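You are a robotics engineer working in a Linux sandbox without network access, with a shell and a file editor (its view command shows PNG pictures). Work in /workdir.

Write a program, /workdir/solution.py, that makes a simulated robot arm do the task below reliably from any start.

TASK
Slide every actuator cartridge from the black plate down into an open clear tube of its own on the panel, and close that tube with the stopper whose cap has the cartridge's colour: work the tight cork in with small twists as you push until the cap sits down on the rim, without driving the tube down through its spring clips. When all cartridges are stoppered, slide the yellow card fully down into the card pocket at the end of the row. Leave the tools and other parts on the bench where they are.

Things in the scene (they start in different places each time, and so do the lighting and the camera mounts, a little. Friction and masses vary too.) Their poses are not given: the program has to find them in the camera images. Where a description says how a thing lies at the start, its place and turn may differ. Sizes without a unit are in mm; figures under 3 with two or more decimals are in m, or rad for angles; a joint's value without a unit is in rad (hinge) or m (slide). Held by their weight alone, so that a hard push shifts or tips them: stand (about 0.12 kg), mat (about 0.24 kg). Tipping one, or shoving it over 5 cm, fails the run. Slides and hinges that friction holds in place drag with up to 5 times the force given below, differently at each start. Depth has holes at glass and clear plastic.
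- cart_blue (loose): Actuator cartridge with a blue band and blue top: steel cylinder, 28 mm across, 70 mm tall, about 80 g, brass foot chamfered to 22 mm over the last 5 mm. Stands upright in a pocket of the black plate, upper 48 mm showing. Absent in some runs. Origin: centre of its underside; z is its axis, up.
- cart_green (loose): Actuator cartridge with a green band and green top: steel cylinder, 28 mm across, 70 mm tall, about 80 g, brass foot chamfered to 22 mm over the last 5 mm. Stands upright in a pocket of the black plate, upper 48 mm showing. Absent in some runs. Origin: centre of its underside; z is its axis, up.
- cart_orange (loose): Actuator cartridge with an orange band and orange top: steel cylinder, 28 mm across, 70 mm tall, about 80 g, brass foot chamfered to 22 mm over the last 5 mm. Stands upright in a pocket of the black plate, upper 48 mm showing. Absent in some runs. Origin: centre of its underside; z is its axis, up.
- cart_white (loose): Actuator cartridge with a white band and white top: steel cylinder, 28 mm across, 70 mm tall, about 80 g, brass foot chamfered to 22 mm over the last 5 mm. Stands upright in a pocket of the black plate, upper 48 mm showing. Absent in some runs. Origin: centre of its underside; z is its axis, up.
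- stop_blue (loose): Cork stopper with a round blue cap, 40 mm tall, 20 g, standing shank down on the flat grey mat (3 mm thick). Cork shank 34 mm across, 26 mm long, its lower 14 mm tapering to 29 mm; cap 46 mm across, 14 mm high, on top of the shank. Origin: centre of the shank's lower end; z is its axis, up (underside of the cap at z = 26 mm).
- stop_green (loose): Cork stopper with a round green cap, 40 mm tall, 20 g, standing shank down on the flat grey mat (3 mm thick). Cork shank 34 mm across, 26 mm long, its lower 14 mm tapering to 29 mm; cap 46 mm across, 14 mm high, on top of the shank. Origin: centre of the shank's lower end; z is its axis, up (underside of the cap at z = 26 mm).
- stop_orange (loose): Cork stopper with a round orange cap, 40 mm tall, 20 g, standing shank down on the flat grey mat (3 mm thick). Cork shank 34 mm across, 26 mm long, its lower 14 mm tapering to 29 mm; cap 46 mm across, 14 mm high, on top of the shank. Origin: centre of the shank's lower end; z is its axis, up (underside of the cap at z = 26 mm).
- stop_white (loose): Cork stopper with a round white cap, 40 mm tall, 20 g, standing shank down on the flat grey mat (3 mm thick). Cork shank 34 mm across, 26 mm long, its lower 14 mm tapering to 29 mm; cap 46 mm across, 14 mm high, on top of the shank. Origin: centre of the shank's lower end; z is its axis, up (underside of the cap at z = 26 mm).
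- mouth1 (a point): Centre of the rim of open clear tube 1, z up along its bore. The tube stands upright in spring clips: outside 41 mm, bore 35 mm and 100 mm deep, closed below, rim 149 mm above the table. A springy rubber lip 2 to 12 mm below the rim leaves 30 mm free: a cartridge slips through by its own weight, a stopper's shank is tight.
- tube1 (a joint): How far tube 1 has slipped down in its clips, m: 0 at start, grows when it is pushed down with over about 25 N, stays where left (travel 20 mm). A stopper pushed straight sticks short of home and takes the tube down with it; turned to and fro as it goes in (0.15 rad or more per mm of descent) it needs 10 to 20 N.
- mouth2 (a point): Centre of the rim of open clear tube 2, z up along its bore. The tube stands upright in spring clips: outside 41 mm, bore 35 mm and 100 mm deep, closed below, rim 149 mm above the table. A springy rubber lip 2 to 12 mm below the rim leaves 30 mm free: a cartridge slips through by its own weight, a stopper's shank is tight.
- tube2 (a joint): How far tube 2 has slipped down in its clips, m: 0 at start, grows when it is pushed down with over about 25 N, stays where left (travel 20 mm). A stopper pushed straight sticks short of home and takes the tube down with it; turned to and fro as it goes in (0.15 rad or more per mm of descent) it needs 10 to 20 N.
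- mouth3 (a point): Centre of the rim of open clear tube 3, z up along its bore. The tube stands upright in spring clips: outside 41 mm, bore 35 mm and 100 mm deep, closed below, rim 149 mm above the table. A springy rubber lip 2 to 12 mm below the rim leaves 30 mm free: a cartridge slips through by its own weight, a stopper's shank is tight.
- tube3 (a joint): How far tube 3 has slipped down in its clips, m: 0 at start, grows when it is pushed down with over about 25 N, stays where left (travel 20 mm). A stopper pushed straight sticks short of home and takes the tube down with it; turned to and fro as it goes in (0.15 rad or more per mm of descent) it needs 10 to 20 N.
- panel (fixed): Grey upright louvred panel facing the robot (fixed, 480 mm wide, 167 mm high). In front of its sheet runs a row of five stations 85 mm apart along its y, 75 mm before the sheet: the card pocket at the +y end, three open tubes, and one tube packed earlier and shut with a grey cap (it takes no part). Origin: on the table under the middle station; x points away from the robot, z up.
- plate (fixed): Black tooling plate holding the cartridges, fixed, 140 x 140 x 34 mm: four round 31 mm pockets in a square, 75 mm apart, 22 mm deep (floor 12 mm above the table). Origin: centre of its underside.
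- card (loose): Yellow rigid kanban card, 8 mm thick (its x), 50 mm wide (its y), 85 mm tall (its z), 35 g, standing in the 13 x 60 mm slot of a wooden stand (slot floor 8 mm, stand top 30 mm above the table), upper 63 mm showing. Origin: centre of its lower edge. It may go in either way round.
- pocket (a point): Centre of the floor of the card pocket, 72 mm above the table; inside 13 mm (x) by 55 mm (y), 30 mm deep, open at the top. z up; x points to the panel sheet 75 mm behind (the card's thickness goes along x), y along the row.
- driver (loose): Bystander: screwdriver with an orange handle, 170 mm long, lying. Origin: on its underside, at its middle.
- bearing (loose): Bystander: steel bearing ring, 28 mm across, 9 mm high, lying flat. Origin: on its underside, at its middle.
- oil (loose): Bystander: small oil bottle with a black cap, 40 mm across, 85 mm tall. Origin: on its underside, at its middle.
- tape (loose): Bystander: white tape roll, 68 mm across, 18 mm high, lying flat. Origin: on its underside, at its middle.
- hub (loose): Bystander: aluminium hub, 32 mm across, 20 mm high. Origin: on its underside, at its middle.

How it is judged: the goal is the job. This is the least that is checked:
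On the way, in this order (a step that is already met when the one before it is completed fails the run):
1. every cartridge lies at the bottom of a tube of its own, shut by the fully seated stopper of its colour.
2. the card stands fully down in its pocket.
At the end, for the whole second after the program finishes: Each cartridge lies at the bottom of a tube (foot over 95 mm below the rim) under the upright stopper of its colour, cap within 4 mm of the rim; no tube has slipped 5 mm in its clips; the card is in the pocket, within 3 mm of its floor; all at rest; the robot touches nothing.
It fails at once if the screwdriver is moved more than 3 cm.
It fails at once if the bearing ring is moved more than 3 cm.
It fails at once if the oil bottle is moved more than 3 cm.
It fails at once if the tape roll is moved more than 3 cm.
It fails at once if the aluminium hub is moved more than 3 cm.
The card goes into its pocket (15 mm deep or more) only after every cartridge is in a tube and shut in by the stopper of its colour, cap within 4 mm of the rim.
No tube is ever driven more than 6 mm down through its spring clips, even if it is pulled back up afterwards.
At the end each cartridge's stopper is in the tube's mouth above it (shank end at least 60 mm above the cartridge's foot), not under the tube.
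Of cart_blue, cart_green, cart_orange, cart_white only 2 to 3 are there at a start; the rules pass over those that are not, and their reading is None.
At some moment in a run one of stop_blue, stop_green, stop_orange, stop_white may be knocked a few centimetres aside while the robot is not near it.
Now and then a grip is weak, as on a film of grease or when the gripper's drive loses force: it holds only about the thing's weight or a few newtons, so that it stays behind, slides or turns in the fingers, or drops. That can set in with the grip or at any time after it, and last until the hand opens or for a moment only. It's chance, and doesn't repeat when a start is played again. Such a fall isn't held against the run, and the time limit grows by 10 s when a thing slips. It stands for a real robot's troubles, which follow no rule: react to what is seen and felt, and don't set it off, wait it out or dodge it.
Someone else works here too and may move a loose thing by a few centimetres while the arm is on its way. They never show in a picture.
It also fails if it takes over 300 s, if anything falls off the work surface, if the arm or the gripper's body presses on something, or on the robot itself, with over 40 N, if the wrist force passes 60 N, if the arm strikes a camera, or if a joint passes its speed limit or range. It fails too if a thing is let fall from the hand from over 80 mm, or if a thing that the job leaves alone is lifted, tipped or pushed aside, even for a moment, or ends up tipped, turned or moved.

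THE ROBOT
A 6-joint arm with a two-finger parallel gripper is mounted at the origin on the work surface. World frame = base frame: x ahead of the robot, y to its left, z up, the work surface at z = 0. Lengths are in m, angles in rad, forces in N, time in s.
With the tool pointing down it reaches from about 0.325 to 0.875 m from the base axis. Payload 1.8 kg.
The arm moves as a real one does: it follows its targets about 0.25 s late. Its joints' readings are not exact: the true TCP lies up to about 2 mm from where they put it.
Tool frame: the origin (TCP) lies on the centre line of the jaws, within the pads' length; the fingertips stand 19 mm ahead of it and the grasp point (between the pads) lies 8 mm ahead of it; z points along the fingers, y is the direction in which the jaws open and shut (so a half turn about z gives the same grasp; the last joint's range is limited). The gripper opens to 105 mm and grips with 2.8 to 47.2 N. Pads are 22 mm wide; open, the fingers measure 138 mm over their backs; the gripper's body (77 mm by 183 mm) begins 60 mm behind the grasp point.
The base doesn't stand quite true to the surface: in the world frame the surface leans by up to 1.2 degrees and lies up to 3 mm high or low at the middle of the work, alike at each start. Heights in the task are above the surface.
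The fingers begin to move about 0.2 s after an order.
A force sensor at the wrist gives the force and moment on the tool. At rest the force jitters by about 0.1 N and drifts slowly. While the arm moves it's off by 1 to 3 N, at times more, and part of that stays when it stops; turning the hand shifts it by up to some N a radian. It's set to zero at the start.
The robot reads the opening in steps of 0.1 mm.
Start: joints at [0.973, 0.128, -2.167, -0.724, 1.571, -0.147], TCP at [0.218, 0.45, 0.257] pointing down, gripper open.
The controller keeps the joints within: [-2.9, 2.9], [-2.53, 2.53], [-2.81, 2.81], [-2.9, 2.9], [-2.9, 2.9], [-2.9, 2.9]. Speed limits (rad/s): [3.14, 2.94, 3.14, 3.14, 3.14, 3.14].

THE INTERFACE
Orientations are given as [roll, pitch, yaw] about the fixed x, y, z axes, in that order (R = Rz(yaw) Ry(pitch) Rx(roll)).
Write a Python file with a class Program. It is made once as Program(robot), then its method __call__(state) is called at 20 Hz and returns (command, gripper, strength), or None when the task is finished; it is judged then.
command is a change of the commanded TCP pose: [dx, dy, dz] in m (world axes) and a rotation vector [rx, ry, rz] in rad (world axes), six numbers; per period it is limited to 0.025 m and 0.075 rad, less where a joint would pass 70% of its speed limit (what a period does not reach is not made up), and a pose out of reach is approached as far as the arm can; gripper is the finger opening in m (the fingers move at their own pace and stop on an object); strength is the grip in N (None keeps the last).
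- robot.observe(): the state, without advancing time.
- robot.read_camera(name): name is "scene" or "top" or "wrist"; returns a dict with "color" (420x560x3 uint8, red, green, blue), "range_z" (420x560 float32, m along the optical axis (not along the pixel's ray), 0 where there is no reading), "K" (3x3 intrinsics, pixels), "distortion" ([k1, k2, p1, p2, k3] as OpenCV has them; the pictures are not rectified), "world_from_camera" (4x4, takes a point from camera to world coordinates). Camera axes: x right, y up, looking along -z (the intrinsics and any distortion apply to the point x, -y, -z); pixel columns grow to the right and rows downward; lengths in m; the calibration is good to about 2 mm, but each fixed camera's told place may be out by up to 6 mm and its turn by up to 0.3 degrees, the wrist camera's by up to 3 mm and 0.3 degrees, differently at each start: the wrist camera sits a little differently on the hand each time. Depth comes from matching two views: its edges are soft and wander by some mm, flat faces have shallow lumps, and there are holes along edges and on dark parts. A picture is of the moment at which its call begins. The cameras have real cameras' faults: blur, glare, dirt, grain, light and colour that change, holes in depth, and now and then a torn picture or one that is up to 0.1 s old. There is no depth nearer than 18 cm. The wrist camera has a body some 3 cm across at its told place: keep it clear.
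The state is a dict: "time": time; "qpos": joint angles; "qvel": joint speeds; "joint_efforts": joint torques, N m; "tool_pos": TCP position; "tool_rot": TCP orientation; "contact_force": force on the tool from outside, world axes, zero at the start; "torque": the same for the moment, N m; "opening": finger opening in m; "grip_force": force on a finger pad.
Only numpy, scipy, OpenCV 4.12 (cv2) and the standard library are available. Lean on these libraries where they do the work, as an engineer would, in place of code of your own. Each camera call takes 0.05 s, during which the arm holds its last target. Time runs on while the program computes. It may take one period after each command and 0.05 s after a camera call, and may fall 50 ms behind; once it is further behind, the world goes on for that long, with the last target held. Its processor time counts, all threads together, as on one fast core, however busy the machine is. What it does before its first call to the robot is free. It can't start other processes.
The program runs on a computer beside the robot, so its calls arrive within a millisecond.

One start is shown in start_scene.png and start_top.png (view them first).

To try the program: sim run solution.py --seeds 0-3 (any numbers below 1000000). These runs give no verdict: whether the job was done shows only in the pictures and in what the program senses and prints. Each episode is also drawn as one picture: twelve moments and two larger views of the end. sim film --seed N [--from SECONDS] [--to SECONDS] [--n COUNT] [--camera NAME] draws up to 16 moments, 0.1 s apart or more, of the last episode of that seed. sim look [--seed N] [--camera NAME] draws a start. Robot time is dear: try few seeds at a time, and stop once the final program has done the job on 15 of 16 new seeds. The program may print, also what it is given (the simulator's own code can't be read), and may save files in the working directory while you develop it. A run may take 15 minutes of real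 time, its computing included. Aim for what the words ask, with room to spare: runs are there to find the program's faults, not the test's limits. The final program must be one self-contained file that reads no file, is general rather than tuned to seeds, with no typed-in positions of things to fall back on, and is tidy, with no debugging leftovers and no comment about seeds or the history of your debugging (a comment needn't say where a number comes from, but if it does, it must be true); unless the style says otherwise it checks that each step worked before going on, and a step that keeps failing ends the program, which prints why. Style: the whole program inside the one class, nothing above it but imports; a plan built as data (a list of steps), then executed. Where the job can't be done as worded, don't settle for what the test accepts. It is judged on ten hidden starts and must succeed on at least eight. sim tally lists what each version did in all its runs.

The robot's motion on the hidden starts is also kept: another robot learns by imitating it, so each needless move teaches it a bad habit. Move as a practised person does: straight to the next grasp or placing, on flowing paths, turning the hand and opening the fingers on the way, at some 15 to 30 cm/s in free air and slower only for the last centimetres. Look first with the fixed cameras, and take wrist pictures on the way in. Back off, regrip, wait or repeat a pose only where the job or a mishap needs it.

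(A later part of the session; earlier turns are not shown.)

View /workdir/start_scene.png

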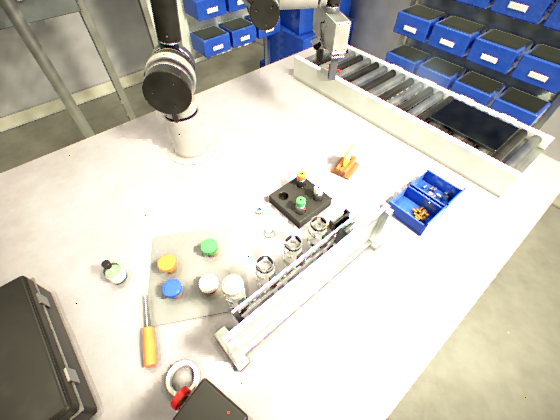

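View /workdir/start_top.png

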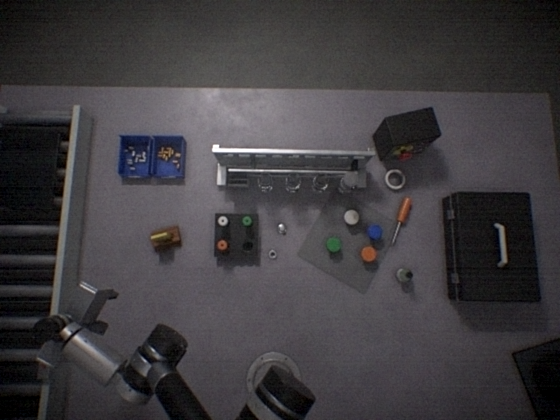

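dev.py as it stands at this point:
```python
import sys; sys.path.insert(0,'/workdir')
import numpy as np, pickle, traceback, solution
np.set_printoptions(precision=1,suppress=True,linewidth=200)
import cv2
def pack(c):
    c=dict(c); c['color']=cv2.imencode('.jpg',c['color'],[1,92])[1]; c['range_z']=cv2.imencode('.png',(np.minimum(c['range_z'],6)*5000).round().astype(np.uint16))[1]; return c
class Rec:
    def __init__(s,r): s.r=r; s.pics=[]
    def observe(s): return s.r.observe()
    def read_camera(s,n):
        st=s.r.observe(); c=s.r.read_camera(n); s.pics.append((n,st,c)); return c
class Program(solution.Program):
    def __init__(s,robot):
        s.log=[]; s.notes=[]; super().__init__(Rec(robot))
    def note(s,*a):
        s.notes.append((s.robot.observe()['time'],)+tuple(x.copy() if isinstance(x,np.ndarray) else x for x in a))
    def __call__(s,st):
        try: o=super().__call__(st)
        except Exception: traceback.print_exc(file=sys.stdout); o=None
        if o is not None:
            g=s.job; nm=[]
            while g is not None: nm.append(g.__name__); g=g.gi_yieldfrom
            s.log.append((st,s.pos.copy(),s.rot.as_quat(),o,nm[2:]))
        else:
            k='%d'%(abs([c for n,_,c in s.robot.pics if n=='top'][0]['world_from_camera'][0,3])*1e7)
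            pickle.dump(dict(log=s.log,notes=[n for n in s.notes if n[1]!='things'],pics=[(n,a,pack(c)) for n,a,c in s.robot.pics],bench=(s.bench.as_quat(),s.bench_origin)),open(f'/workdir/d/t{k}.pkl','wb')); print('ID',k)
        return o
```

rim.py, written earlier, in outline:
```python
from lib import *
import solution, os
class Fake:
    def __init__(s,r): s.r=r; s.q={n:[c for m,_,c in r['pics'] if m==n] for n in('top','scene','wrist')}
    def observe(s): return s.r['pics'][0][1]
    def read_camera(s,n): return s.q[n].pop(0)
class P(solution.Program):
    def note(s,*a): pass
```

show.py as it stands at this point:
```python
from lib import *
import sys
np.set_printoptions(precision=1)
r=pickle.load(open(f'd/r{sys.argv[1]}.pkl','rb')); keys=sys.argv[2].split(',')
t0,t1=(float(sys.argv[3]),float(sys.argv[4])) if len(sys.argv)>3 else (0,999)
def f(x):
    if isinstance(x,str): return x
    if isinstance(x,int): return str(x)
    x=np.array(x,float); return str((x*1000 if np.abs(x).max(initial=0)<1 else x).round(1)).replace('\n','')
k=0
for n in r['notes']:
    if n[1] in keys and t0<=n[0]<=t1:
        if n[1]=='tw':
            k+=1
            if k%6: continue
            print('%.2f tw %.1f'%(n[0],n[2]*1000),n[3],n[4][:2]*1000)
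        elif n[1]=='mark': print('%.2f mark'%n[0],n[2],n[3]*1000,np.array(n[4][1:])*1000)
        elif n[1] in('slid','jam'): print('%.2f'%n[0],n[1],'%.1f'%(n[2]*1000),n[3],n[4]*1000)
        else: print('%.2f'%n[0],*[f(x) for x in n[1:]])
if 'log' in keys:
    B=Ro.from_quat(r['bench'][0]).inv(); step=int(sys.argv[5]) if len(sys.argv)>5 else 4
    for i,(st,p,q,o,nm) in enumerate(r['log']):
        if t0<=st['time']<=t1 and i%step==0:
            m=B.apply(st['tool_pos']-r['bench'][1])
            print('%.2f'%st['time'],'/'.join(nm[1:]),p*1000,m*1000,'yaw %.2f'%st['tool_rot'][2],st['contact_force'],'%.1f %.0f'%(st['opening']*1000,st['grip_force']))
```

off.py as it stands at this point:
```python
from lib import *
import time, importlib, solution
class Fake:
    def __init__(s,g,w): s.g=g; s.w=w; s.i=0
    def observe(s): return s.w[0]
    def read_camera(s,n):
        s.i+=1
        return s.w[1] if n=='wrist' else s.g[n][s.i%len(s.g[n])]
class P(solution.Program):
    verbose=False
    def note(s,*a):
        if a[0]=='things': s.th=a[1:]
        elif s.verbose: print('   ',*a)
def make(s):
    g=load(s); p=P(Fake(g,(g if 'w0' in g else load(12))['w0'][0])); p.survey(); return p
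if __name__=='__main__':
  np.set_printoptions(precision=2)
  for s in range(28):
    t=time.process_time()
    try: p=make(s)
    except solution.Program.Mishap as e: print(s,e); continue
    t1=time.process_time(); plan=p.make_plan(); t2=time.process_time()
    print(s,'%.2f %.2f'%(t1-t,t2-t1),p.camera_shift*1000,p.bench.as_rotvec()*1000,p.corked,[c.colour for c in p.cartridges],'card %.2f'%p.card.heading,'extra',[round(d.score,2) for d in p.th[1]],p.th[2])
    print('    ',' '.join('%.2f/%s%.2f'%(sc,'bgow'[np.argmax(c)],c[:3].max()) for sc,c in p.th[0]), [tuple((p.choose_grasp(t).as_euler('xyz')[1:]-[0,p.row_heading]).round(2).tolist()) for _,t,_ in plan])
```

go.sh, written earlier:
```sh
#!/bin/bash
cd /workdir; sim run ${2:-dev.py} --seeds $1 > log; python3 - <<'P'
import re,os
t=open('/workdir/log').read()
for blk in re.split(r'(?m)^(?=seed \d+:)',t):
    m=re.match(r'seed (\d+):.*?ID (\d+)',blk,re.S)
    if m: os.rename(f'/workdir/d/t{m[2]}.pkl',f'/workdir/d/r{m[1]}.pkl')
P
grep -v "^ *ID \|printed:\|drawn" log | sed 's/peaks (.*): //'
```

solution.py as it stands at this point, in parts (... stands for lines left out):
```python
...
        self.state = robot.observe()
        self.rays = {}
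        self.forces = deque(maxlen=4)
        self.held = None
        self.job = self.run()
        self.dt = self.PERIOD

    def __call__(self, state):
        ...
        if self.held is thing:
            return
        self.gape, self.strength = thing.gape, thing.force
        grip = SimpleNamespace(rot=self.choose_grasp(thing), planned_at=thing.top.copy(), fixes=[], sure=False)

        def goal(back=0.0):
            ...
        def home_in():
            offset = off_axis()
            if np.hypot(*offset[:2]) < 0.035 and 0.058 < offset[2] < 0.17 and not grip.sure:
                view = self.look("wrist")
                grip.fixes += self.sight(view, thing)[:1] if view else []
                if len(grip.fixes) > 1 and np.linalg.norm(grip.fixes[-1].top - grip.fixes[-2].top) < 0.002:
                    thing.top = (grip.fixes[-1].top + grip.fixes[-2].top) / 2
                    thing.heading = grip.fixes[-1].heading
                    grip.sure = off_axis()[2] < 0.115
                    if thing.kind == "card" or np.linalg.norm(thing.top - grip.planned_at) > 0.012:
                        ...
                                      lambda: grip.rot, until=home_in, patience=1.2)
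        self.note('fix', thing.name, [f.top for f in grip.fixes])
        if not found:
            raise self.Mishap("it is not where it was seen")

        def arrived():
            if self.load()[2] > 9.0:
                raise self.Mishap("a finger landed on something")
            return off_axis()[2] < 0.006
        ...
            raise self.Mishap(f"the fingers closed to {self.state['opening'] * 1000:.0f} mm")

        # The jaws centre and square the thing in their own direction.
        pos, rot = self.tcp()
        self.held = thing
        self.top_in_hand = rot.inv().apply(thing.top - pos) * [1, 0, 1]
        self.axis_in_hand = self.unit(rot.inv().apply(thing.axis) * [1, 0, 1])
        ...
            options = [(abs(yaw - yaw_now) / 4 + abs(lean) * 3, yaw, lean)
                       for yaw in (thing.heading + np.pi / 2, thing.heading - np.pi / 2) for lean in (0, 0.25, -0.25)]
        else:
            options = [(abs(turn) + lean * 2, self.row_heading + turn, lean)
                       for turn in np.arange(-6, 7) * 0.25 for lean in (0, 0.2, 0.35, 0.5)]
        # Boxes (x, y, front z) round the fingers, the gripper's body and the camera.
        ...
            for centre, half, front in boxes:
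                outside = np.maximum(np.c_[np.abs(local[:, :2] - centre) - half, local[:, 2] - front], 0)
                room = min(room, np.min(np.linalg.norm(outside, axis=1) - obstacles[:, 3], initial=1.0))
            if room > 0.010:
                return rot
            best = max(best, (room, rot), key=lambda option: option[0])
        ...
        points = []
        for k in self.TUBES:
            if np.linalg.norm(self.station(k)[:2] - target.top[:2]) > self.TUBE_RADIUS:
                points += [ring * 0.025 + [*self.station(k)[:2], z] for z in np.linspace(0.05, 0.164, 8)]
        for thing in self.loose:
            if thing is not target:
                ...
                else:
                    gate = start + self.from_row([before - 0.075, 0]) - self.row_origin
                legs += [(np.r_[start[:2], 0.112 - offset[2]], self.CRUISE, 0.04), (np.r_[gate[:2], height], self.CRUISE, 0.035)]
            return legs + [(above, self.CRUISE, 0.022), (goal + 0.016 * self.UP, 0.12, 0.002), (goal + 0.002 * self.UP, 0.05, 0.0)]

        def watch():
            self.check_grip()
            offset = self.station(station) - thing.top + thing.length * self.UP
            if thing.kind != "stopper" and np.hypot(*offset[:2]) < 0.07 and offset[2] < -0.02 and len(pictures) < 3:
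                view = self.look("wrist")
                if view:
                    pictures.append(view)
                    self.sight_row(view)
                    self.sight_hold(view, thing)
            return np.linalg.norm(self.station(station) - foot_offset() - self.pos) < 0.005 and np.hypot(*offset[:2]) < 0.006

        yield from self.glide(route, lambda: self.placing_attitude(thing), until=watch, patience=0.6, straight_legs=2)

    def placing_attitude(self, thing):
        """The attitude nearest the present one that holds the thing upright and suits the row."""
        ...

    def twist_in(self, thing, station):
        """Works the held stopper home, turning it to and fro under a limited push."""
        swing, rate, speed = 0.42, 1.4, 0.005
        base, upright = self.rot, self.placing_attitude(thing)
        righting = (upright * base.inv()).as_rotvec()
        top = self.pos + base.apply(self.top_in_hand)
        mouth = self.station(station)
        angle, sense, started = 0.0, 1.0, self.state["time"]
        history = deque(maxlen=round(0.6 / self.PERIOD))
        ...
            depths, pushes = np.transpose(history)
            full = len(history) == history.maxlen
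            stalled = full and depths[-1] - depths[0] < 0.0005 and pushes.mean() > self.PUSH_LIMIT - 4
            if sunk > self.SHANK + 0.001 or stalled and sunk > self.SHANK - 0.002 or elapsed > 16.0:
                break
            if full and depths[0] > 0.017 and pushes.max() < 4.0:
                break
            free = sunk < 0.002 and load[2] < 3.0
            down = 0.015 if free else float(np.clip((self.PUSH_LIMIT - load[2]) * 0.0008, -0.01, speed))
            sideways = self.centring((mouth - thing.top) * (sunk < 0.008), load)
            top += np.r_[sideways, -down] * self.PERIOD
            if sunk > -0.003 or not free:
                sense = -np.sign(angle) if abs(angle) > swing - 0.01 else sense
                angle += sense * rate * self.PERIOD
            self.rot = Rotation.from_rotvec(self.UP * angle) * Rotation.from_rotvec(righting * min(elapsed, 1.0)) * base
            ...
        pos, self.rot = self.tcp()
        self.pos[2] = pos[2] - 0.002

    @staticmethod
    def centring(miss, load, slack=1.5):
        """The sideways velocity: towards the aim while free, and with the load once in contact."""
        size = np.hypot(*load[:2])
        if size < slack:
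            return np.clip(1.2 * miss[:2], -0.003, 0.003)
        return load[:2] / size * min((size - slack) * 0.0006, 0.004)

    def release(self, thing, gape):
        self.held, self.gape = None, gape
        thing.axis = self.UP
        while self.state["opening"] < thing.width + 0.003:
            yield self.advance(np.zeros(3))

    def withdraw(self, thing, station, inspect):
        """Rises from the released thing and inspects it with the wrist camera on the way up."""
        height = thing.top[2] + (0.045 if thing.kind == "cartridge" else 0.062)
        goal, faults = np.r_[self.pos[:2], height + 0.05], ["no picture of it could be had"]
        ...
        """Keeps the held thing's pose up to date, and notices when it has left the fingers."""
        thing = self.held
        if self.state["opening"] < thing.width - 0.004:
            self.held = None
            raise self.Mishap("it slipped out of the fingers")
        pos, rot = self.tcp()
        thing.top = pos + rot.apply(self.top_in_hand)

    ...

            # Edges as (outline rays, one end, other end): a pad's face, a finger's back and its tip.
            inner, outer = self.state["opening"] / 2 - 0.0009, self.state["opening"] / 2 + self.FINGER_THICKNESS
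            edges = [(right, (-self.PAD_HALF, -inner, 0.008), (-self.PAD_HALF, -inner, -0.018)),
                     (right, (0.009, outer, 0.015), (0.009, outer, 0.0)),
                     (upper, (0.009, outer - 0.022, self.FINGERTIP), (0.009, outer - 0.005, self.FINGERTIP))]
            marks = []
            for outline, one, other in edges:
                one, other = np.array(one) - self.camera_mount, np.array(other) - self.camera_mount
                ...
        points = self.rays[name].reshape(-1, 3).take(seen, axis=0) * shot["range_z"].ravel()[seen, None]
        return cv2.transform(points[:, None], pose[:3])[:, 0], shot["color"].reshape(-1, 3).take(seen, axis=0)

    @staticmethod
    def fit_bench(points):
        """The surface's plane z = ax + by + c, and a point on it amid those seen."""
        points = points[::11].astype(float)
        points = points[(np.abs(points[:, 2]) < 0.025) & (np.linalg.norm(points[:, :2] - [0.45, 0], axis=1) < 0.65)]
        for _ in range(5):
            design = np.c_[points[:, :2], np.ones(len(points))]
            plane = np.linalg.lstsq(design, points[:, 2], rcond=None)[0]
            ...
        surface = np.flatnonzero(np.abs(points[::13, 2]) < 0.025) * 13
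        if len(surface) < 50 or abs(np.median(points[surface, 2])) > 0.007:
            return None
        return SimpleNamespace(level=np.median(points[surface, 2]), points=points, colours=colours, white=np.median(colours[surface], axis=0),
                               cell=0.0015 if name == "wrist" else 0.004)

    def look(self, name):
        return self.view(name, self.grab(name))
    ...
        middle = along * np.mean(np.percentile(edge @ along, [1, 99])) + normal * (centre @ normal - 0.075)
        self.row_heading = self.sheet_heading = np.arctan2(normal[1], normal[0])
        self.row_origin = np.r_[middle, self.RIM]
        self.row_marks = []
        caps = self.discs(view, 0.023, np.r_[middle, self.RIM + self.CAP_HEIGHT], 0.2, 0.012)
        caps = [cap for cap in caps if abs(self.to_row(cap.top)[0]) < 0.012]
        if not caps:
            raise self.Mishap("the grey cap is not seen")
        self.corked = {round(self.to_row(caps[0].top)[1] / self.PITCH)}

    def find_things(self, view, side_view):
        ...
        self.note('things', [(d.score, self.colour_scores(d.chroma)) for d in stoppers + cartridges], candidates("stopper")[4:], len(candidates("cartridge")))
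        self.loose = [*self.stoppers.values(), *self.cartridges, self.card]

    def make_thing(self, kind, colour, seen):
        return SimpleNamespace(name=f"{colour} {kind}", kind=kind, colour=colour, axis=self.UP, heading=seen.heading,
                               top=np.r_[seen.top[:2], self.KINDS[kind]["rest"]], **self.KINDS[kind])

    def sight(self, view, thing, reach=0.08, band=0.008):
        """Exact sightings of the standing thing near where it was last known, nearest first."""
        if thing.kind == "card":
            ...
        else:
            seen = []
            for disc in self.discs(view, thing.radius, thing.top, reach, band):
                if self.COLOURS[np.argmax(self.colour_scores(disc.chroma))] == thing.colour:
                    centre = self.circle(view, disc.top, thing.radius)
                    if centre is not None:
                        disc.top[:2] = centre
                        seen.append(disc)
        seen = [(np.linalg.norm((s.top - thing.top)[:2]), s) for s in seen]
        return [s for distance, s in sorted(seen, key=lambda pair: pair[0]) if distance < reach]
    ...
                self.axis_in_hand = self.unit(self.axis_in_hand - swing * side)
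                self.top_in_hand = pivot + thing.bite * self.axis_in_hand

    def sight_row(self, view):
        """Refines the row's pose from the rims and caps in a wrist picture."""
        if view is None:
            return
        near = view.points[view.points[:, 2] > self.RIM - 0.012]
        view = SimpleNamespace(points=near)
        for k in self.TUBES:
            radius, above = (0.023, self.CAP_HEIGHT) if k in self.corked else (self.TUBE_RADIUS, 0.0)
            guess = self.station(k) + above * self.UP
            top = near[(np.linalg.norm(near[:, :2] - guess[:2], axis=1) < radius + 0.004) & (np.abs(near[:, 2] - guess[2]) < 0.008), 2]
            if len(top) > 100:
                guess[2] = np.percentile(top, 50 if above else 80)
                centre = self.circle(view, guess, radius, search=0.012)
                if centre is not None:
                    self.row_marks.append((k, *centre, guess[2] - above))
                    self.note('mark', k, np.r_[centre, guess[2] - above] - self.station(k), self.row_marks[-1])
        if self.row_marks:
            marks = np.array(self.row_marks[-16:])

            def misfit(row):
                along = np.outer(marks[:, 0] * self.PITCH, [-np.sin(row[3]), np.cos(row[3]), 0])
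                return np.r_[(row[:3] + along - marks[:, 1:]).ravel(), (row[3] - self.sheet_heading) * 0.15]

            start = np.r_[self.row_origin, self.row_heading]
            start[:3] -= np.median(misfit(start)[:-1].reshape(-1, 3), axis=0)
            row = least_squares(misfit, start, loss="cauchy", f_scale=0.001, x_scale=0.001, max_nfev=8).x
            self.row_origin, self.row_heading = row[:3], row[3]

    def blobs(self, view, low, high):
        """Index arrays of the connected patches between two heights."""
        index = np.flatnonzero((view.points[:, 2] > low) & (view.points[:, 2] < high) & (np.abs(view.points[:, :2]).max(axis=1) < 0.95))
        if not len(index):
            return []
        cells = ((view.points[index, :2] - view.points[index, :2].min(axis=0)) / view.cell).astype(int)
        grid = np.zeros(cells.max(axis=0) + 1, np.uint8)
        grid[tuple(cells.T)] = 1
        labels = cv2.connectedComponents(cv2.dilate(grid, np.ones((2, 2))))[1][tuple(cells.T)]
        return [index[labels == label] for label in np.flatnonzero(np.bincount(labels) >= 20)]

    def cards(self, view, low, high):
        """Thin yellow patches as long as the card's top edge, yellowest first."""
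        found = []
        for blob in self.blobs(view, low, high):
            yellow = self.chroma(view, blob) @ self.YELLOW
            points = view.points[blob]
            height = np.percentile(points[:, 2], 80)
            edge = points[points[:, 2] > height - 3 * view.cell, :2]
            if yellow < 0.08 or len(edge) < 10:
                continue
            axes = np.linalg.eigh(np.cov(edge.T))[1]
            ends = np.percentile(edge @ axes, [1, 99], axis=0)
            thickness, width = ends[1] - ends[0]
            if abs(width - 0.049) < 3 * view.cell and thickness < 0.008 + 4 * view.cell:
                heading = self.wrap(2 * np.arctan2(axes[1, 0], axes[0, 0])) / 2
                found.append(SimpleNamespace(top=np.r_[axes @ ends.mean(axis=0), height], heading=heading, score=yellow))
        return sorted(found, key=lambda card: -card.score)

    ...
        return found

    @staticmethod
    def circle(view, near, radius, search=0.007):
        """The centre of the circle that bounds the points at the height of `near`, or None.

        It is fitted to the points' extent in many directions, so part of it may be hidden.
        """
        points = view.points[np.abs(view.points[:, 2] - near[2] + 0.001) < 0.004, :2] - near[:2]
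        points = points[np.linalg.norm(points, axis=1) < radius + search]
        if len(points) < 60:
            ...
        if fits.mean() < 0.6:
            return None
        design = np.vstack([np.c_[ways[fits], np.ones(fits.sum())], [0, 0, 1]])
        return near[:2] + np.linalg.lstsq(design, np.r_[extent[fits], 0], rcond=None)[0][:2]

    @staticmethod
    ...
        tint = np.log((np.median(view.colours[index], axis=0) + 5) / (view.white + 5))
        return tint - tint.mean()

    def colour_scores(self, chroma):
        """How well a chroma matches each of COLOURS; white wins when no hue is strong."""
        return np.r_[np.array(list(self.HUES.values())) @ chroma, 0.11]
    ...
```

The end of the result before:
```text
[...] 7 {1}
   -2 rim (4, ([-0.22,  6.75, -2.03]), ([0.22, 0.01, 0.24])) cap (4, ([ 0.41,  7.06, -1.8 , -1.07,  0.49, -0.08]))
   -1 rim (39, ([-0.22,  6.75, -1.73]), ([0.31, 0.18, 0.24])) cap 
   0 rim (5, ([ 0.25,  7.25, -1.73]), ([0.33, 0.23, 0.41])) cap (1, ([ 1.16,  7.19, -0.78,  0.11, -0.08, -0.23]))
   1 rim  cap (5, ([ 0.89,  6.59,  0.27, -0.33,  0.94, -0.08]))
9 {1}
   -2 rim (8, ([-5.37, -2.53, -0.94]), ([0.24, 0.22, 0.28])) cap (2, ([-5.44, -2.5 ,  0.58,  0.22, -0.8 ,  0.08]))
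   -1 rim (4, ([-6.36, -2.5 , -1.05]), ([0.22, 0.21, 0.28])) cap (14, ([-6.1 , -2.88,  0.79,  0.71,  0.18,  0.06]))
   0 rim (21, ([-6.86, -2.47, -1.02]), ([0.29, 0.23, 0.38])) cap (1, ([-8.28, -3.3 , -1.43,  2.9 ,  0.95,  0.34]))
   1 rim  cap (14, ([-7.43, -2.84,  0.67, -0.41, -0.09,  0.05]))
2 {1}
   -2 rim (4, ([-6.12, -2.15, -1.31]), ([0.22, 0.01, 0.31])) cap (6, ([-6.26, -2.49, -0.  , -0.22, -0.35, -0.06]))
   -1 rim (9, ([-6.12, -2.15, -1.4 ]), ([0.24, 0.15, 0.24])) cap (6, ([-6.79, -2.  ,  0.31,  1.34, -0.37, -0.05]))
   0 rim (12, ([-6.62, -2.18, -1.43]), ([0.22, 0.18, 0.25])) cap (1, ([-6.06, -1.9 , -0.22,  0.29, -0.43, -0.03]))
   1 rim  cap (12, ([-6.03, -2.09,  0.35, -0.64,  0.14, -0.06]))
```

```bash
cd /workdir; cat > t2.py <<'E'
import sys; sys.path.insert(0,'/workdir')
import dev, numpy as np
from scipy.spatial.transform import Rotation
class Program(dev.Program):
    def make_plan(s): return [(s.spin,s.card,0)]
    def spin(s,t,k):
        k=[k for k in (0,-1) if k not in s.corked][0]; g=s.station(k)+[0,0,.105]; s.gape=.105
        for yaw in [1.57,0,-1.57]:
            R=Rotation.from_euler('xyz',[np.pi,0,yaw+s.row_heading])
            yield from s.glide(lambda:[(g+[0,0,.001],.25,.001),(g,.1,0)],lambda:R,patience=0)
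            while (R*s.rot.inv()).magnitude()>.002:
                d=(R*s.rot.inv()).as_rotvec(); s.rot=Rotation.from_rotvec(d*min(1,.06/np.linalg.norm(d)))*s.rot; yield s.advance(np.zeros(3))
            yield from s.pause(.6); s.look('wrist'); s.look('wrist')
E
mkdir -p d/old; cp d/r[2-9].pkl d/old/; ./go.sh 12-17 t2.py | grep -v "wrist_N\|Done"; cat > rim4.py <<'E'
from rim import *
exec(open('rim2.py').read().split('rng=')[0])
for s in range(12,18):
    r,p=replay(s); A=[];b=[];o2=[]; k=[k for k in (0,-1) if k not in p.corked][0]
    for n,st,c in r['pics'][-6:]:
        v=p.view('wrist',c); o=lip(v.points[v.points[:,2]>.13],p.station(k))
        if o is None: continue
        y=st['tool_rot'][2]; R=np.array([[np.cos(y),np.sin(y)],[np.sin(y),-np.cos(y)]])
        if np.sort(o[1])[1]>10: A.append(np.c_[np.eye(2),R]); b.append(o[0][:2]); o2.append(np.r_[p.to_row(o[0])*1000,v.level*1000].round(1).tolist())
    w=np.linalg.lstsq(np.vstack(A),np.concatenate(b),rcond=None)[0]
    print(s,'shift',p.camera_shift*1000,'left over bias in tool xy',w[2:]*1000,'res',np.std(np.vstack(A)@w-np.concatenate(b))*1000,o2[::2])
E
python3 rim4.py
```

```text
seed 12: ran (10.13 s, 0.13 s of it while the program computed)
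seed 13: ran (10.17 s, 0.12 s of it while the program computed)
seed 14: ran (10.38 s, 0.13 s of it while the program computed)
seed 15: ran (10.33 s, 0.13 s of it while the program computed)
seed 16: ran (10.12 s, 0.12 s of it while the program computed)
seed 17: ran (10.02 s, 0.12 s of it while the program computed)
6 run
12 shift [-1.11 -0.2   0.16] left over bias in tool xy [-1.26 -0.19] res 0.0006509211795905739 [[-0.2, -1.8, -2.4, 0.2], [-1.2, -0.3, -2.1, 0.4], [0.2, 0.8, -2.2, 0.0]]
13 shift [-0.19 -2.    0.15] left over bias in tool xy [-1.21  0.39] res 0.15307472268194913 [[-2.1, -3.8, -2.7, -0.6], [-4.1, -2.9, -2.5, -0.6], [-3.2, -1.4, -2.6, -0.6]]
14 shift [ 1.21 -1.09 -0.82] left over bias in tool xy [-0.99 -0.12] res 0.12516129980615018 [[4.3, -92.0, -2.4, -0.2], [3.4, -91.0, -2.5, -0.2], [4.5, -90.0, -2.3, -0.3]]
15 shift [-0.68  2.25  1.11] left over bias in tool xy [-1.67 -0.16] res 0.15351446966024898 [[1.7, -91.1, -0.5, 2.6], [0.0, -88.8, -0.6, 2.1], [1.9, -87.6, -0.4, 3.1]]
16 shift [1.59 0.18 0.3 ] left over bias in tool xy [-1.46  0.44] res 0.11379281934168399 [[4.6, 4.9, -1.7, -0.1], [3.1, 5.8, -1.4, 0.1], [4.1, 7.8, -1.7, -0.1]]
17 shift [-1.96  0.16  0.93] left over bias in tool xy [-0.99  0.52] res 0.17668743122799122 [[10.4, -4.5, -2.2, 0.7], [8.8, -4.1, -2.3, 0.7], [9.3, -2.5, -2.0, 0.4]]
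```

```bash
cd /workdir; python3 show.py 3 fix 50 62; python3 show.py 7 fix 84 95; for s in 2 5 6 8 9; do python3 show.py $s fix | grep stopper | cut -c1-70; done; python3 - <<'E'
from rim import *
ims=[]
for s,t,t2 in [(3,52.4,55),(7,85.5,88)]:
    r,p=replay(s); print({k:v.top for k,v in p.stoppers.items()})
    W=[c['color'][...,::-1] for n,st,c in r['pics'] if n=='wrist' and st['time']>t][:1]+[c['color'][...,::-1] for n,st,c in r['pics'] if n!='wrist' and st['time']>t2][:2]
    ims.append(np.hstack(W))
cv2.imwrite('v.png',np.vstack(ims))
E
```

View /workdir/v.png

```text
54.40 fix white stopper []
57.90 fix white stopper [[537.  219.9  40.2] [537.1 220.1  40.1] [537.2 220.1  40.2] [537.1 220.   40.1] [537.1 219.8  39.9]]
87.67 fix green stopper []
90.57 fix green stopper [[373.7 109.8  43.4] [373.7 109.5  43.3] [374.1 109.6  43.2] [374.1 109.2  43.1] [373.9 109.3  43. ] [373.9 109.3  42.9]]
11.12 fix blue stopper [[ 398.3 -261.2   44.2] [ 398.4 -261.2   44.2] 
33.92 fix green stopper [[ 542.7 -171.2   43.8] [ 542.4 -171.    43.9]
54.62 fix white stopper [[ 413.5 -125.    44. ] [ 413.2 -125.2   44.1]
10.64 fix blue stopper [[ 464.1 -261.6   43.3] [ 463.8 -262.2   43.2] 
30.64 fix green stopper [[ 415.5 -194.9   43.3] [ 415.4 -194.9   43.4]
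52.09 fix white stopper [[ 411.2 -347.6   43.1] [ 411.3 -347.9   43.1]
12.19 fix blue stopper [[466.1  68.2  43. ] [466.1  68.1  42.9] [466. 
34.04 fix green stopper [[606.7 173.9  43.1] [606.6 173.5  42.9] [606.
10.69 fix blue stopper [[ 509.5 -256.6   41.5] [ 509.7 -256.9   41.5] 
33.09 fix green stopper [[ 307.7 -322.1   41.9] [ 307.6 -322.1   41.8]
55.59 fix orange stopper [[ 463.7 -321.6   41.4] [ 463.5 -321.6   41.5
10.24 fix white stopper [[ 431.3 -143.5   44.2] [ 431.3 -143.4   44.3]
30.74 fix blue stopper [[ 389.2 -248.8   44.5] [ 389.4 -249.1   44.5] 
50.74 fix green stopper [[494.7 -97.9  44. ] [494.4 -97.7  44. ] [494.
{'blue': array([0.425 , 0.0105, 0.043 ], dtype=float32), 'orange': array([ 0.5372, -0.0202,  0.043 ], dtype=float32), 'white': array([0.5631, 0.1381, 0.043 ], dtype=float32), 'green': array([0.4105, 0.1353, 0.043 ], dtype=float32)}
{'green': array([0.4236, 0.1318, 0.043 ], dtype=float32), 'blue': array([0.5408, 0.1268, 0.043 ], dtype=float32), 'white': array([0.5421, 0.0047, 0.043 ], dtype=float32), 'orange': array([ 0.4398, -0.0132,  0.043 ], dtype=float32)}
```

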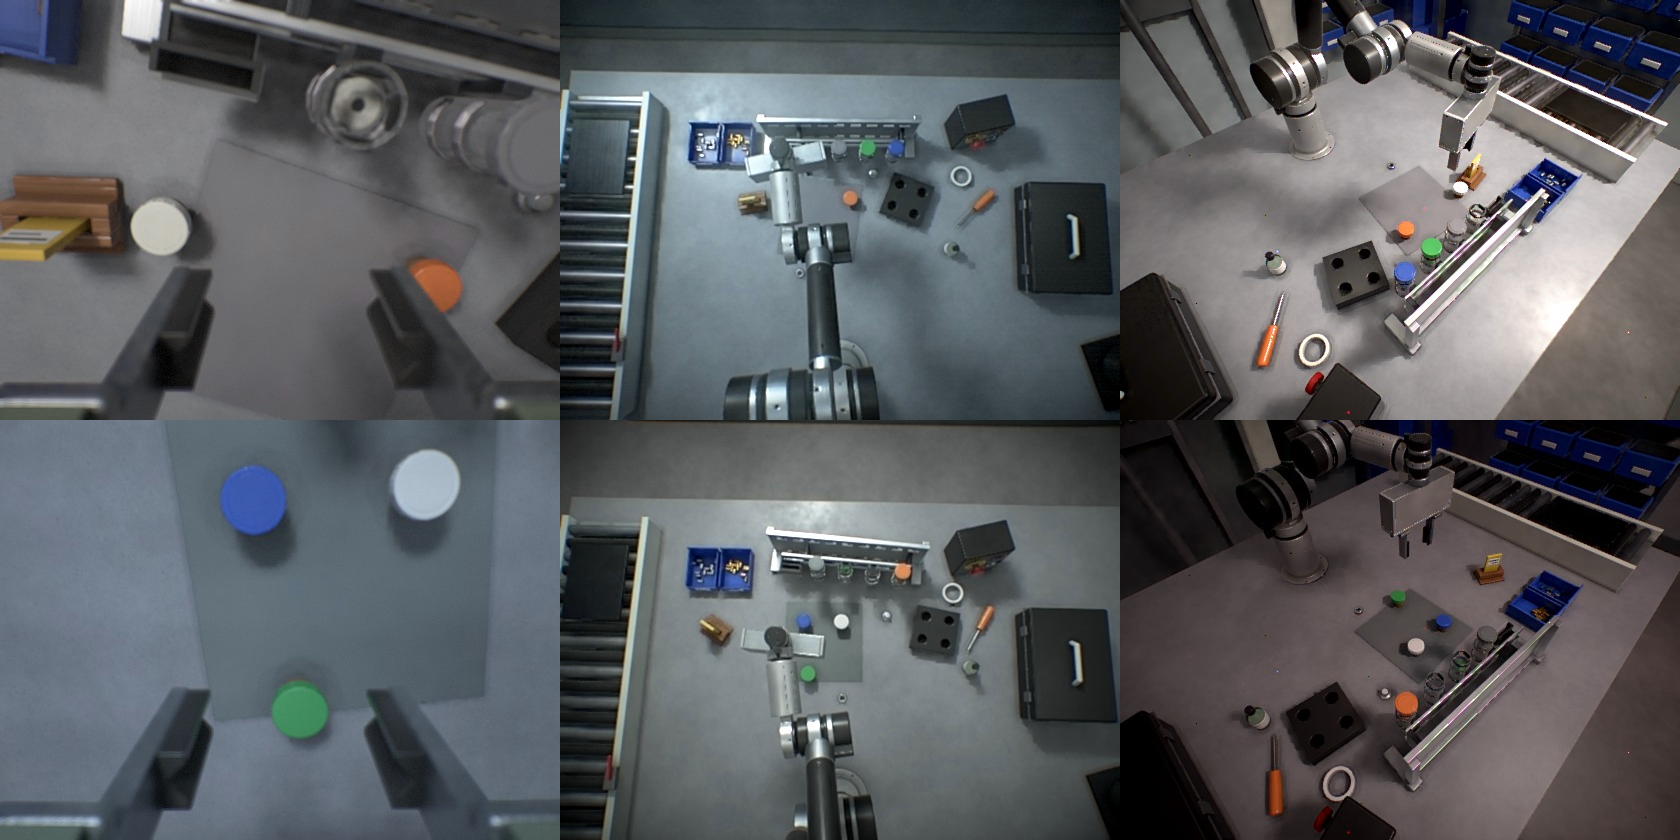

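```bash
cd /workdir; cat > ed.py <<'E'
s=open('/workdir/solution.py').read()
def rep(a,b):
    global s
    assert s.count(a)==1,(s.count(a),a)
    s=s.replace(a,b)
def between(a,b,new):
    global s
    i=s.index(a); j=s.index(b,i); s=s[:i]+new+s[j:]
def save(): open('/workdir/solution.py','w').write(s)
E
python3 - <<'E'
exec(open('ed.py').read())
between("            edges = [(right,","            marks = []",'''            edges = [(right, (-0.010, -inner, 0.008), (-0.010, -inner, -0.018)),
                     (right, (0.010, outer, 0.015), (0.010, outer, 0.0)),
                     (upper, (0.010, outer - 0.022, self.FINGERTIP), (0.010, outer - 0.005, self.FINGERTIP))]
''')
between("    def sight_row(","    def blobs(",'''    def sight_row(self, view):
        """Refines the row's pose from the open tubes and the grey cap. Returns whether any was seen."""
        points = view.points[view.points[:, 2] > self.RIM - 0.016]
        marks = []
        for k in self.TUBES:
            if k == self.packed:
                guess = self.station(k) + self.CAP_HEIGHT * self.UP
                face = points[np.linalg.norm((points - guess) * [1, 1, 2.5], axis=1) < 0.02, 2]
                mouth = self.circle(points, np.r_[guess[:2], np.median(face)], 0.023, 0.012) if len(face) > 500 else None
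                marks += [] if mouth is None else [(k, *mouth - self.CAP_HEIGHT * self.UP)]
            elif k not in self.corked:
                mouth = self.lip(points, self.station(k))
                marks += [] if mouth is None else [(k, *mouth)]
        for m in marks: self.note('mark', m[0], m[1:] - self.station(m[0]), m)
        if not marks:
            return False
        self.row_marks.extend(marks)
        marks = np.array(self.row_marks)

        def misfit(row):
            along = np.outer(marks[:, 0] * self.PITCH, [-np.sin(row[3]), np.cos(row[3]), 0])
            return np.r_[(row[:3] + along - marks[:, 1:]).ravel(), (row[3] - self.sheet_heading) * 0.15]

        start = np.r_[self.row_origin, self.row_heading]
        start[:3] -= np.median(misfit(start)[:-1].reshape(-1, 3), axis=0)
        row = least_squares(misfit, start, loss="cauchy", f_scale=0.001, x_scale=0.001, max_nfev=8).x
        self.row_origin, self.row_heading = row[:3], row[3]
        return True

    @staticmethod
    def lip(points, near):
        """The centre of an open tube's rim, or None.

        The clear tube gives little depth, but the four rubber pads of its lip do.
        """
        cell, span, pads, wall = 0.0005, 0.038, 0.0167, 0.0208
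        points = points - near
        points = points[(np.abs(points[:, :2]).max(axis=1) < span) & (np.abs(points[:, 2] + 0.003) < 0.008)]
        if len(points) < 120:
            return None
        points = points[np.abs(points[:, 2] - np.percentile(points[:, 2], 75) + 0.001) < 0.004]
        grid = np.zeros([int(2 * span / cell) + 1] * 2, np.float32)
        grid[tuple(((points[:, :2] + span) / cell).astype(int).T)] = 1
        r = np.hypot(*np.mgrid[-50:51, -50:51]) * cell
        model = np.exp(-((r - pads) / 0.0014) ** 2) + 0.7 * np.exp(-((r - wall) / 0.0009) ** 2)
        model -= 0.5 * ((r < 0.0145) | (r > 0.0225) & (r < 0.025))
        score = cv2.matchTemplate(np.sqrt(cv2.GaussianBlur(grid, (0, 0), 1.2).clip(0)), model.astype(np.float32), cv2.TM_CCORR)
        centre = (np.array(np.unravel_index(score.argmax(), score.shape)) + 50.5) * cell - span
        x, y = (points[:, :2] - centre).T
        on_pad = np.abs(np.hypot(x, y) - pads) < 0.002
        if np.bincount((2 * (x > y) + (x > -y))[on_pad], minlength=4).min() < 10:
            return None
        return near + np.r_[centre, np.percentile(points[on_pad, 2], 70) + 0.002]

''')
rep("self.row_marks = []","self.row_marks = deque(maxlen=20)")
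rep("        self.corked = {round(self.to_row(caps[0].top)[1] / self.PITCH)}","        self.packed = round(self.to_row(caps[0].top)[1] / self.PITCH)\n        self.corked = {self.packed}")
rep("def circle(view, near,","def circle(points, near,")
rep("points = view.points[np.abs(view.points[:, 2] - near[2] + 0.001) < 0.004, :2] - near[:2]","points = points[np.abs(points[:, 2] - near[2] + 0.001) < 0.004, :2] - near[:2]")
rep("return near[:2] + np.linalg.lstsq(design, np.r_[extent[fits], 0], rcond=None)[0][:2]","return near + np.linalg.lstsq(design, np.r_[extent[fits], 0], rcond=None)[0] * [1, 1, 0]")
rep('''                    centre = self.circle(view, disc.top, thing.radius)
                    if centre is not None:
                        disc.top[:2] = centre
''','''                    disc.top = self.circle(view.points, disc.top, thing.radius)
                    if disc.top is not None:
''')
# hand pose at the moment of the picture
rep('''        return SimpleNamespace(level=np.median(points[surface, 2]), points=points, colours=colours, white=np.median(colours[surface], axis=0),
                               cell=0.0015 if name == "wrist" else 0.004)
''','''        view = SimpleNamespace(level=np.median(points[surface, 2]), points=points, colours=colours, white=np.median(colours[surface], axis=0), cell=0.004)
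        if name == "wrist":
            pose = shot["world_from_camera"]
            tool = Rotation.from_matrix(pose[:3, :3] @ self.camera_turn.T)
            view.hand = level @ (pose[:3, 3] - tool.apply(self.camera_mount) - origin), turn.inv() * tool
            view.cell = 0.0015
        return view
''')
rep('''        pos, rot = self.tcp()
        local = rot.inv()''','''        pos, rot = view.hand
        local = rot.inv()''')
rep('''                view = self.look("wrist")
                if view:
                    pictures.append(view)
                    self.sight_row(view)
                    self.sight_hold(view, thing)
''','''                view = self.look("wrist")
                self.sight_hold(view, thing)
                if view and (thing.kind == "card" or self.sight_row(view) or len(self.row_marks) > 5):
                    pictures.append(view)
''')
rep('''            return legs + [(above, self.CRUISE, 0.022), (goal''','''            if not self.row_marks:
                return legs + [(above, self.CRUISE, 0.0)]
            return legs + [(above, self.CRUISE, 0.022), (goal''')
rep('''until=watch, patience=0.6, straight_legs=2)
''','''until=watch, patience=1.0, straight_legs=2)
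        if not self.row_marks:
            raise self.Mishap("the wrist camera does not see the tubes")
''')
rep("swing, rate, speed = 0.42, 1.4, 0.005\n        base, upright = self.rot, self.placing_attitude(thing)","""base, upright = self.rot, self.placing_attitude(thing)
        # A leaning hand must swing its wrist round the tube, which the arm follows well only slowly.
        pace = 1.0 if self.lean(upright) < 0.1 else 0.55
        swing, rate, speed = 0.42 * np.sqrt(pace), 1.4 * pace, 0.005 * pace""")
rep("abs(angle) > swing - 0.01","abs(angle) > swing - 0.02")
rep("stalled and sunk > self.SHANK - 0.002 or elapsed > 16.0","stalled and sunk > self.SHANK - 0.003 or elapsed > 14.0 / pace")
rep("down = 0.015 if free else float(np.clip((self.PUSH_LIMIT - load[2]) * 0.0008, -0.01, speed))","spare = self.PUSH_LIMIT - load[2]\n            down = 0.015 if free else min(spare * (0.0008 if spare > 0 else 0.002), speed)")
rep('''    @staticmethod
    def unit(''','''    @staticmethod
    def lean(rot):
        """The tool's angle from pointing straight down."""
        return np.arccos(np.clip(-rot.as_matrix()[2, 2], -1, 1))

    @staticmethod
    def unit(''')
rep('''        thing.axis = self.UP
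        while self.state["opening"] < thing.width + 0.003:
            yield self.advance(np.zeros(3))
''','''        thing.axis = self.UP
        yield self.advance(np.zeros(3))
        self.recheck([other for other in self.loose if other is not thing])
        while self.state["opening"] < thing.width + 0.003:
            yield self.advance(np.zeros(3))
''')
rep('''    def make_thing(''','''    def recheck(self, things):
        """Follows up stoppers and the card with the fixed cameras, in case they have been moved."""
        things = [thing for thing in things if thing.kind != "cartridge"]
        for name in ("top", "scene"):
            view = self.look(name) if things else None
            if view is None:
                continue
            stoppers = self.discs(view, 0.023, np.array([0.55, 0.0, 0.041]), 0.6, 0.009)
            for thing in list(things):
                if thing.kind == "card":
                    seen = self.cards(view, 0.06, 0.105)
                else:
                    seen = [disc for disc in stoppers if disc.score > 0.6 and self.colour_of(disc) == thing.colour]
                places = [s.top[:2] + (self.skew[:2] if name == "top" else 0) for s in seen]
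                moves = [np.linalg.norm(place - thing.top[:2]) for place in places]
                if moves and min(moves) < 0.2:
                    things.remove(thing)
                    if min(moves) > 0.018:
                        self.note('moved', thing.name, name, min(moves))
                        nearest = np.argmin(moves)
                        thing.top, thing.heading = np.r_[places[nearest], thing.rest], seen[nearest].heading

    def remove_skew(self, thing, surveyed):
        """Shifts the top camera's map so that it agrees with the wrist camera about the thing."""
        self.skew = (thing.top - surveyed) * [1, 1, 0]
        self.row_origin = self.row_origin + self.skew
        self.clutter[:, :3] += self.skew
        for other in self.loose:
            if other is not thing:
                other.top = other.top + self.skew

    def make_thing(''')
rep("if self.COLOURS[np.argmax(self.colour_scores(disc.chroma))] == thing.colour:","if self.colour_of(disc) == thing.colour:")
rep('''    def colour_scores(''','''    def colour_of(self, disc):
        return self.COLOURS[np.argmax(self.colour_scores(disc.chroma))]

    def colour_scores(''')
rep('''            raise self.Mishap("it is not where it was seen")
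''','''            raise self.Mishap("it is not where it was seen")
        if not self.skew.any() and np.linalg.norm(thing.top - surveyed) < 0.02:
            self.remove_skew(thing, surveyed)
''')
rep("        grip = SimpleNamespace(rot=","        surveyed = thing.top.copy()\n        grip = SimpleNamespace(rot=")
rep("        self.held = None\n        self.job","        self.held = None\n        self.skew = np.zeros(3)\n        self.job")
rep("def sight(self, view, thing, reach=0.08,","def sight(self, view, thing, reach=0.12,")
rep("for z in np.linspace(0.05, 0.164, 8)]","for z in np.linspace(0.05, height, 8)]")
rep("                points += [ring * 0.025 +","                height = self.RIM + self.CAP_HEIGHT * (k in self.corked)\n                points += [ring * 0.025 +")
rep("abs(turn) + lean * 2,","abs(turn) + lean * 5,")
rep("if room > 0.010:","if room > 0.009:")
save()
E
python3 off.py | grep '^  ' | sed 's/.*\[/[/' | grep -n -e '-0.[235]'; ./go.sh 10-17;  for s in `seq 10 17`; do echo "== $s"; python3 show.py $s slid,jam,gap,moved | tr '\n' ';' ; echo; done
```

```text
9:[(0.0, 0.0), (0.0, 0.0), (-0.2, -0.25), (0.0, 0.0), (0.0, 0.0), (0.0, 0.0), (0.0, 1.24)]
26:[(0.0, -0.0), (0.0, -0.0), (0.0, -0.0), (0.0, -0.5), (0.0, 1.79)]
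seed 10: ran (78.31 s, 0.46 s of it while the program computed)
  {'wrist_N': 25.19, 'joint_speed': 0.45}; upsets: ['stop_green knocked at 17.9 s']
    Done.
seed 11: ran (65.7 s, 0.55 s of it while the program computed)
  {'wrist_N': 29.21, 'joint_speed': 0.45}; upsets: ['stop_orange knocked at 25.6 s']
    20.6 s, green stopper, try 1: it stands 5.9 mm too high
    48.1 s, white stopper, try 1: it stands 5.9 mm too high
    Done.
seed 12: ran (66.38 s, 0.48 s of it while the program computed)
  {'wrist_N': 27.49, 'joint_speed': 0.46}; upsets: ['stop_green knocked at 16.7 s']
    22.2 s, blue stopper, try 1: it stands 5.0 mm too high
    27.4 s, blue stopper, try 2: it stands 4.8 mm too high
    Done.
seed 13: ran (78.67 s, 0.42 s of it while the program computed)
  {'wrist_N': 27.36, 'joint_speed': 0.46}; upsets: ['stop_blue knocked at 53.5 s']
    Done.
seed 14: ran (58.03 s, 0.33 s of it while the program computed)
  {'wrist_N': 27.05, 'joint_speed': 0.46}; upsets: ['stop_white knocked at 52.5 s']
    Done.
seed 15: ran (88.6 s, 0.6 s of it while the program computed)
  {'wrist_N': 26.18, 'joint_speed': 0.45}; upsets: ['stop_orange knocked at 37.6 s']
    45.1 s, white stopper, try 1: it stands 4.9 mm too high
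    77.3 s, yellow card, try 1: it slipped out of the fingers
    Done.
seed 16: ran (78.23 s, 0.42 s of it while the program computed)
  {'wrist_N': 25.64, 'joint_speed': 0.45}
    Done.
seed 17: ran (61.38 s, 0.38 s of it while the program computed)
  {'wrist_N': 25.9, 'joint_speed': 0.46}; upsets: ['stop_orange knocked at 51.2 s']
    26.9 s, orange cartridge, try 1: it slipped out of the fingers
    Done.
8 run
== 10
8.38 slid 46.0 [-0.6 -5.   2.1] [-0.  -1.4 46. ];23.38 moved green stopper top 46.0;24.38 gap -0.4 [ 0.3 -0.6 13.6] 0.3;30.43 slid 47.0 [-1.4 -7.1  4. ] [-0.3 -1.4 47. ];45.18 gap -1.2 [ 0.2  0.  12.8] 0.1;52.53 slid 46.8 [ 0.1 -3.6  1.1] [ 0.6 -1.2 46.8];66.83 gap -0.8 [ 0.3  0.2 13.2] 0.3;75.23 slid 30.1 [-0.4 -0.3  4.1] [-0.2  0.  30.1];76.28 gap -0.2 [ 2.1  0.6 54.8] 0.8;
== 11
7.27 slid 47.4 [ 0.3  1.2 -0.5] [ 0.7  0.1 47.4];19.62 gap 5.9 [-0.7  0.6 19.9] 0.8;19.72 gap 5.9 [-0.7  0.3 19.9] 0.7;19.82 gap 5.9 [-0.8  0.5 19.9] 0.7;19.92 gap 5.9 [-0.9  0.7 19.9] 0.7;20.02 gap 5.8 [-0.7  0.6 19.8] 0.6;20.12 gap 5.8 [-0.8  0.7 19.8] 0.6;20.22 gap 5.9 [-0.8  0.7 19.9] 0.6;20.32 gap 5.9 [-0.9  0.7 19.9] 0.6;20.42 gap 5.9 [-0.8  0.6 19.9] 0.6;20.52 gap 5.8 [-0.9  0.7 19.8] 0.6;20.62 gap 5.9 [-1.1  0.6 19.9] 0.6;26.22 moved orange stopper top 55.1;27.22 gap -0.4 [-0.1  0.3 13.6] 0.5;33.72 slid 47.3 [-0.2  0.5 -0.4] [ 0.8 -0.  47.3];47.17 gap 6.0 [-0.9 -0.2 20. ] 0.3;47.27 gap 6.0 [-0.9 -0.  20. ] 0.3;47.37 gap 5.9 [-0.9 -0.3 19.9] 0.3;47.47 gap 5.9 [-0.9 -0.1 19.9] 0.3;47.57 gap 5.9 [-0.7 -0.1 19.9] 0.3;47.67 gap 5.9 [-0.9  0.2 19.9] 0.3;47.77 gap 5.9 [-0.9 -0.1 19.9] 0.3;47.87 gap 5.9 [-1.1 -0.1 19.9] 0.3;47.97 gap 5.9 [-1.   0.  19.9] 0.3;48.07 gap 5.8 [-1.  -0.1 19.8] 0.3;48.17 gap 5.9 [-0.9 -0.1 19.9] 0.3;54.32 gap -0.2 [-0.   0.4 13.8] 0.3;62.52 slid 29.3 [-1.5  0.2  7.3] [-0.5  0.  29.3];63.57 gap 0.7 [ 1.8  0.2 55.7] 1.5;
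== 12
7.62 slid 47.3 [ 0.1  0.1 -0.1] [ 0.6 -0.  47.3];20.27 moved green stopper top 79.2;21.27 gap 4.8 [-0.9 -0.2 18.8] 0.2;21.37 gap 4.8 [-0.9  0.2 18.8] 0.3;21.47 gap 4.8 [-0.8  0.1 18.8] 0.4;21.57 gap 4.9 [-0.9  0.4 18.9] 0.4;21.67 gap 5.0 [-0.8  0.1 19. ] 0.4;21.77 gap 4.9 [-0.8  0.5 18.9] 0.5;21.87 gap 4.9 [-0.8  0.5 18.9] 0.4;21.97 gap 5.0 [-0.7  0.5 19. ] 0.5;22.07 gap 4.9 [-0.8  0.4 18.9] 0.4;22.17 gap 4.9 [-0.9  0.4 18.9] 0.4;22.27 gap 5.0 [-0.8  0.4 19. ] 0.4;26.42 gap 4.7 [-0.8  0.2 18.7] -0.1;26.52 gap 4.7 [-0.9  0.3 18.7] 0.0;26.62 gap 4.8 [-1.   0.3 18.8] 0.1;26.72 gap 4.8 [-1.   0.2 18.8] 0.2;26.82 gap 4.8 [-0.9  0.4 18.8] 0.2;26.92 gap 4.7 [-1.   0.3 18.7] 0.1;27.02 gap 4.8 [-1.   0.3 18.8] 0.2;27.12 gap 4.8 [-0.7  0.6 18.8] 0.2;27.22 gap 4.8 [-0.8  0.4 18.8] 0.2;27.32 gap 4.8 [-1.   0.3 18.8] 0.2;27.42 gap 4.8 [-1.   0.4 18.8] 0.2;33.57 gap -0.3 [ 0.1 -0.4 13.7] 0.5;39.87 slid 47.4 [ 0.5 -0.4 -0. ] [ 0.6  0.2 47.4];55.62 gap -0.5 [ 0.5 -0.3 13.5] 0.0;63.27 slid 29.3 [-2.   0.9  8.5] [-0.3  0.  29.3];64.32 gap 0.5 [ 1.2  0.4 55.5] -0.2;
== 13
8.52 slid 46.2 [-0.3 -3.5  1.9] [-0.2 -1.4 46.2];23.82 gap -0.7 [ 0.2  0.1 13.3] -0.7;30.17 slid 46.9 [-0.7 -3.9  2.6] [-0.3 -1.4 46.9];46.42 gap -0.7 [ 0.1 -0.3 13.3] -0.6;52.47 slid 46.7 [ 0.3 -2.9  2. ] [ 0.2 -1.6 46.7];67.27 gap -0.9 [ 0.2  0.3 13.1] -0.7;75.62 slid 29.9 [-2.6 -0.6  9.2] [-0.7  0.  29.9];76.67 gap 0.1 [ 1.6  0.3 55.1] 1.4;
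== 14
8.82 slid 46.2 [ 0.3 -3.8  2.3] [-0.1 -1.3 46.2];24.92 gap -0.8 [ 0.  -0.4 13.2] -0.3;31.47 slid 46.6 [ 0.3 -4.1  2.6] [ 0.3 -1.5 46.6];46.87 gap -0.5 [ 0.3 -0.4 13.5] -0.2;55.07 slid 29.7 [-2.1 -0.3 10.5] [-0.9  0.  29.7];56.12 gap 0.2 [ 2.5  0.1 55.2] -0.3;
== 15
7.88 slid 47.3 [ 0.5 -0.2 -0.4] [ 0.7 -0.1 47.3];23.53 gap -0.7 [ 0.2  0.1 13.3] 1.6;31.33 slid 47.3 [ 0.  -0.1  0.4] [ 0.7 -0.1 47.3];44.13 gap 4.8 [-0.7  0.5 18.8] 1.7;44.23 gap 4.8 [-0.7  0.5 18.8] 1.8;44.33 gap 4.9 [-0.7  0.7 18.9] 1.9;44.43 gap 4.9 [-0.7  0.6 18.9] 1.9;44.53 gap 4.9 [-0.6  0.7 18.9] 1.9;44.63 gap 4.9 [-0.5  0.9 18.9] 2.0;44.73 gap 5.0 [-0.7  0.9 19. ] 2.0;44.83 gap 4.9 [-0.6  0.9 18.9] 2.0;44.93 gap 5.0 [-0.6  0.8 19. ] 2.0;45.03 gap 5.0 [-0.7  0.8 19. ] 2.0;45.13 gap 4.9 [-0.6  0.7 18.9] 2.0;50.43 gap 0.5 [-0.3  1.  14.5] 1.9;57.93 slid 46.7 [-0.1  0.3  0.5] [ 0.7  0.1 46.7];73.13 gap -0.2 [ 0.7 -0.1 13.8] 1.6;85.38 slid 29.4 [-1.3 -0.5  4.5] [ 0.   0.  29.4];86.43 gap 0.4 [ 1.6 -0.3 55.4] 1.2;
== 16
7.48 slid 47.2 [-0.  -0.4  0.4] [ 0.7  0.  47.2];22.88 gap 0.2 [ 0.7  0.1 14.2] 0.1;29.48 slid 47.3 [-0.5 -0.2  0.5] [ 0.7 -0.1 47.3];44.53 gap -0.2 [-0.3 -0.2 13.8] -0.1;51.38 slid 47.1 [-0.1  0.1  0. ] [ 0.8  0.  47.1];66.13 gap -0.5 [ 0.5 -0.4 13.5] -0.1;75.18 slid 29.3 [-0.6  0.2  5.9] [-0.4  0.  29.3];76.23 gap 0.8 [ 1.9 -0.1 55.8] 0.1;
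== 17
8.81 slid 46.8 [-0.3 -2.5  1. ] [ 0.  -1.7 46.8];23.36 gap -0.9 [ 0.6 -0.6 13.1] 0.3;35.21 slid 47.0 [ 0.  -0.8 -0.2] [ 0.8 -1.5 47. ];50.31 gap -0.9 [ 0.8  0.1 13.1] 0.3;58.36 slid 29.6 [-1.8  0.6  8.6] [-0.4  0.  29.6];59.41 gap -0.0 [ 2.  -0.1 55. ] 0.8;
```

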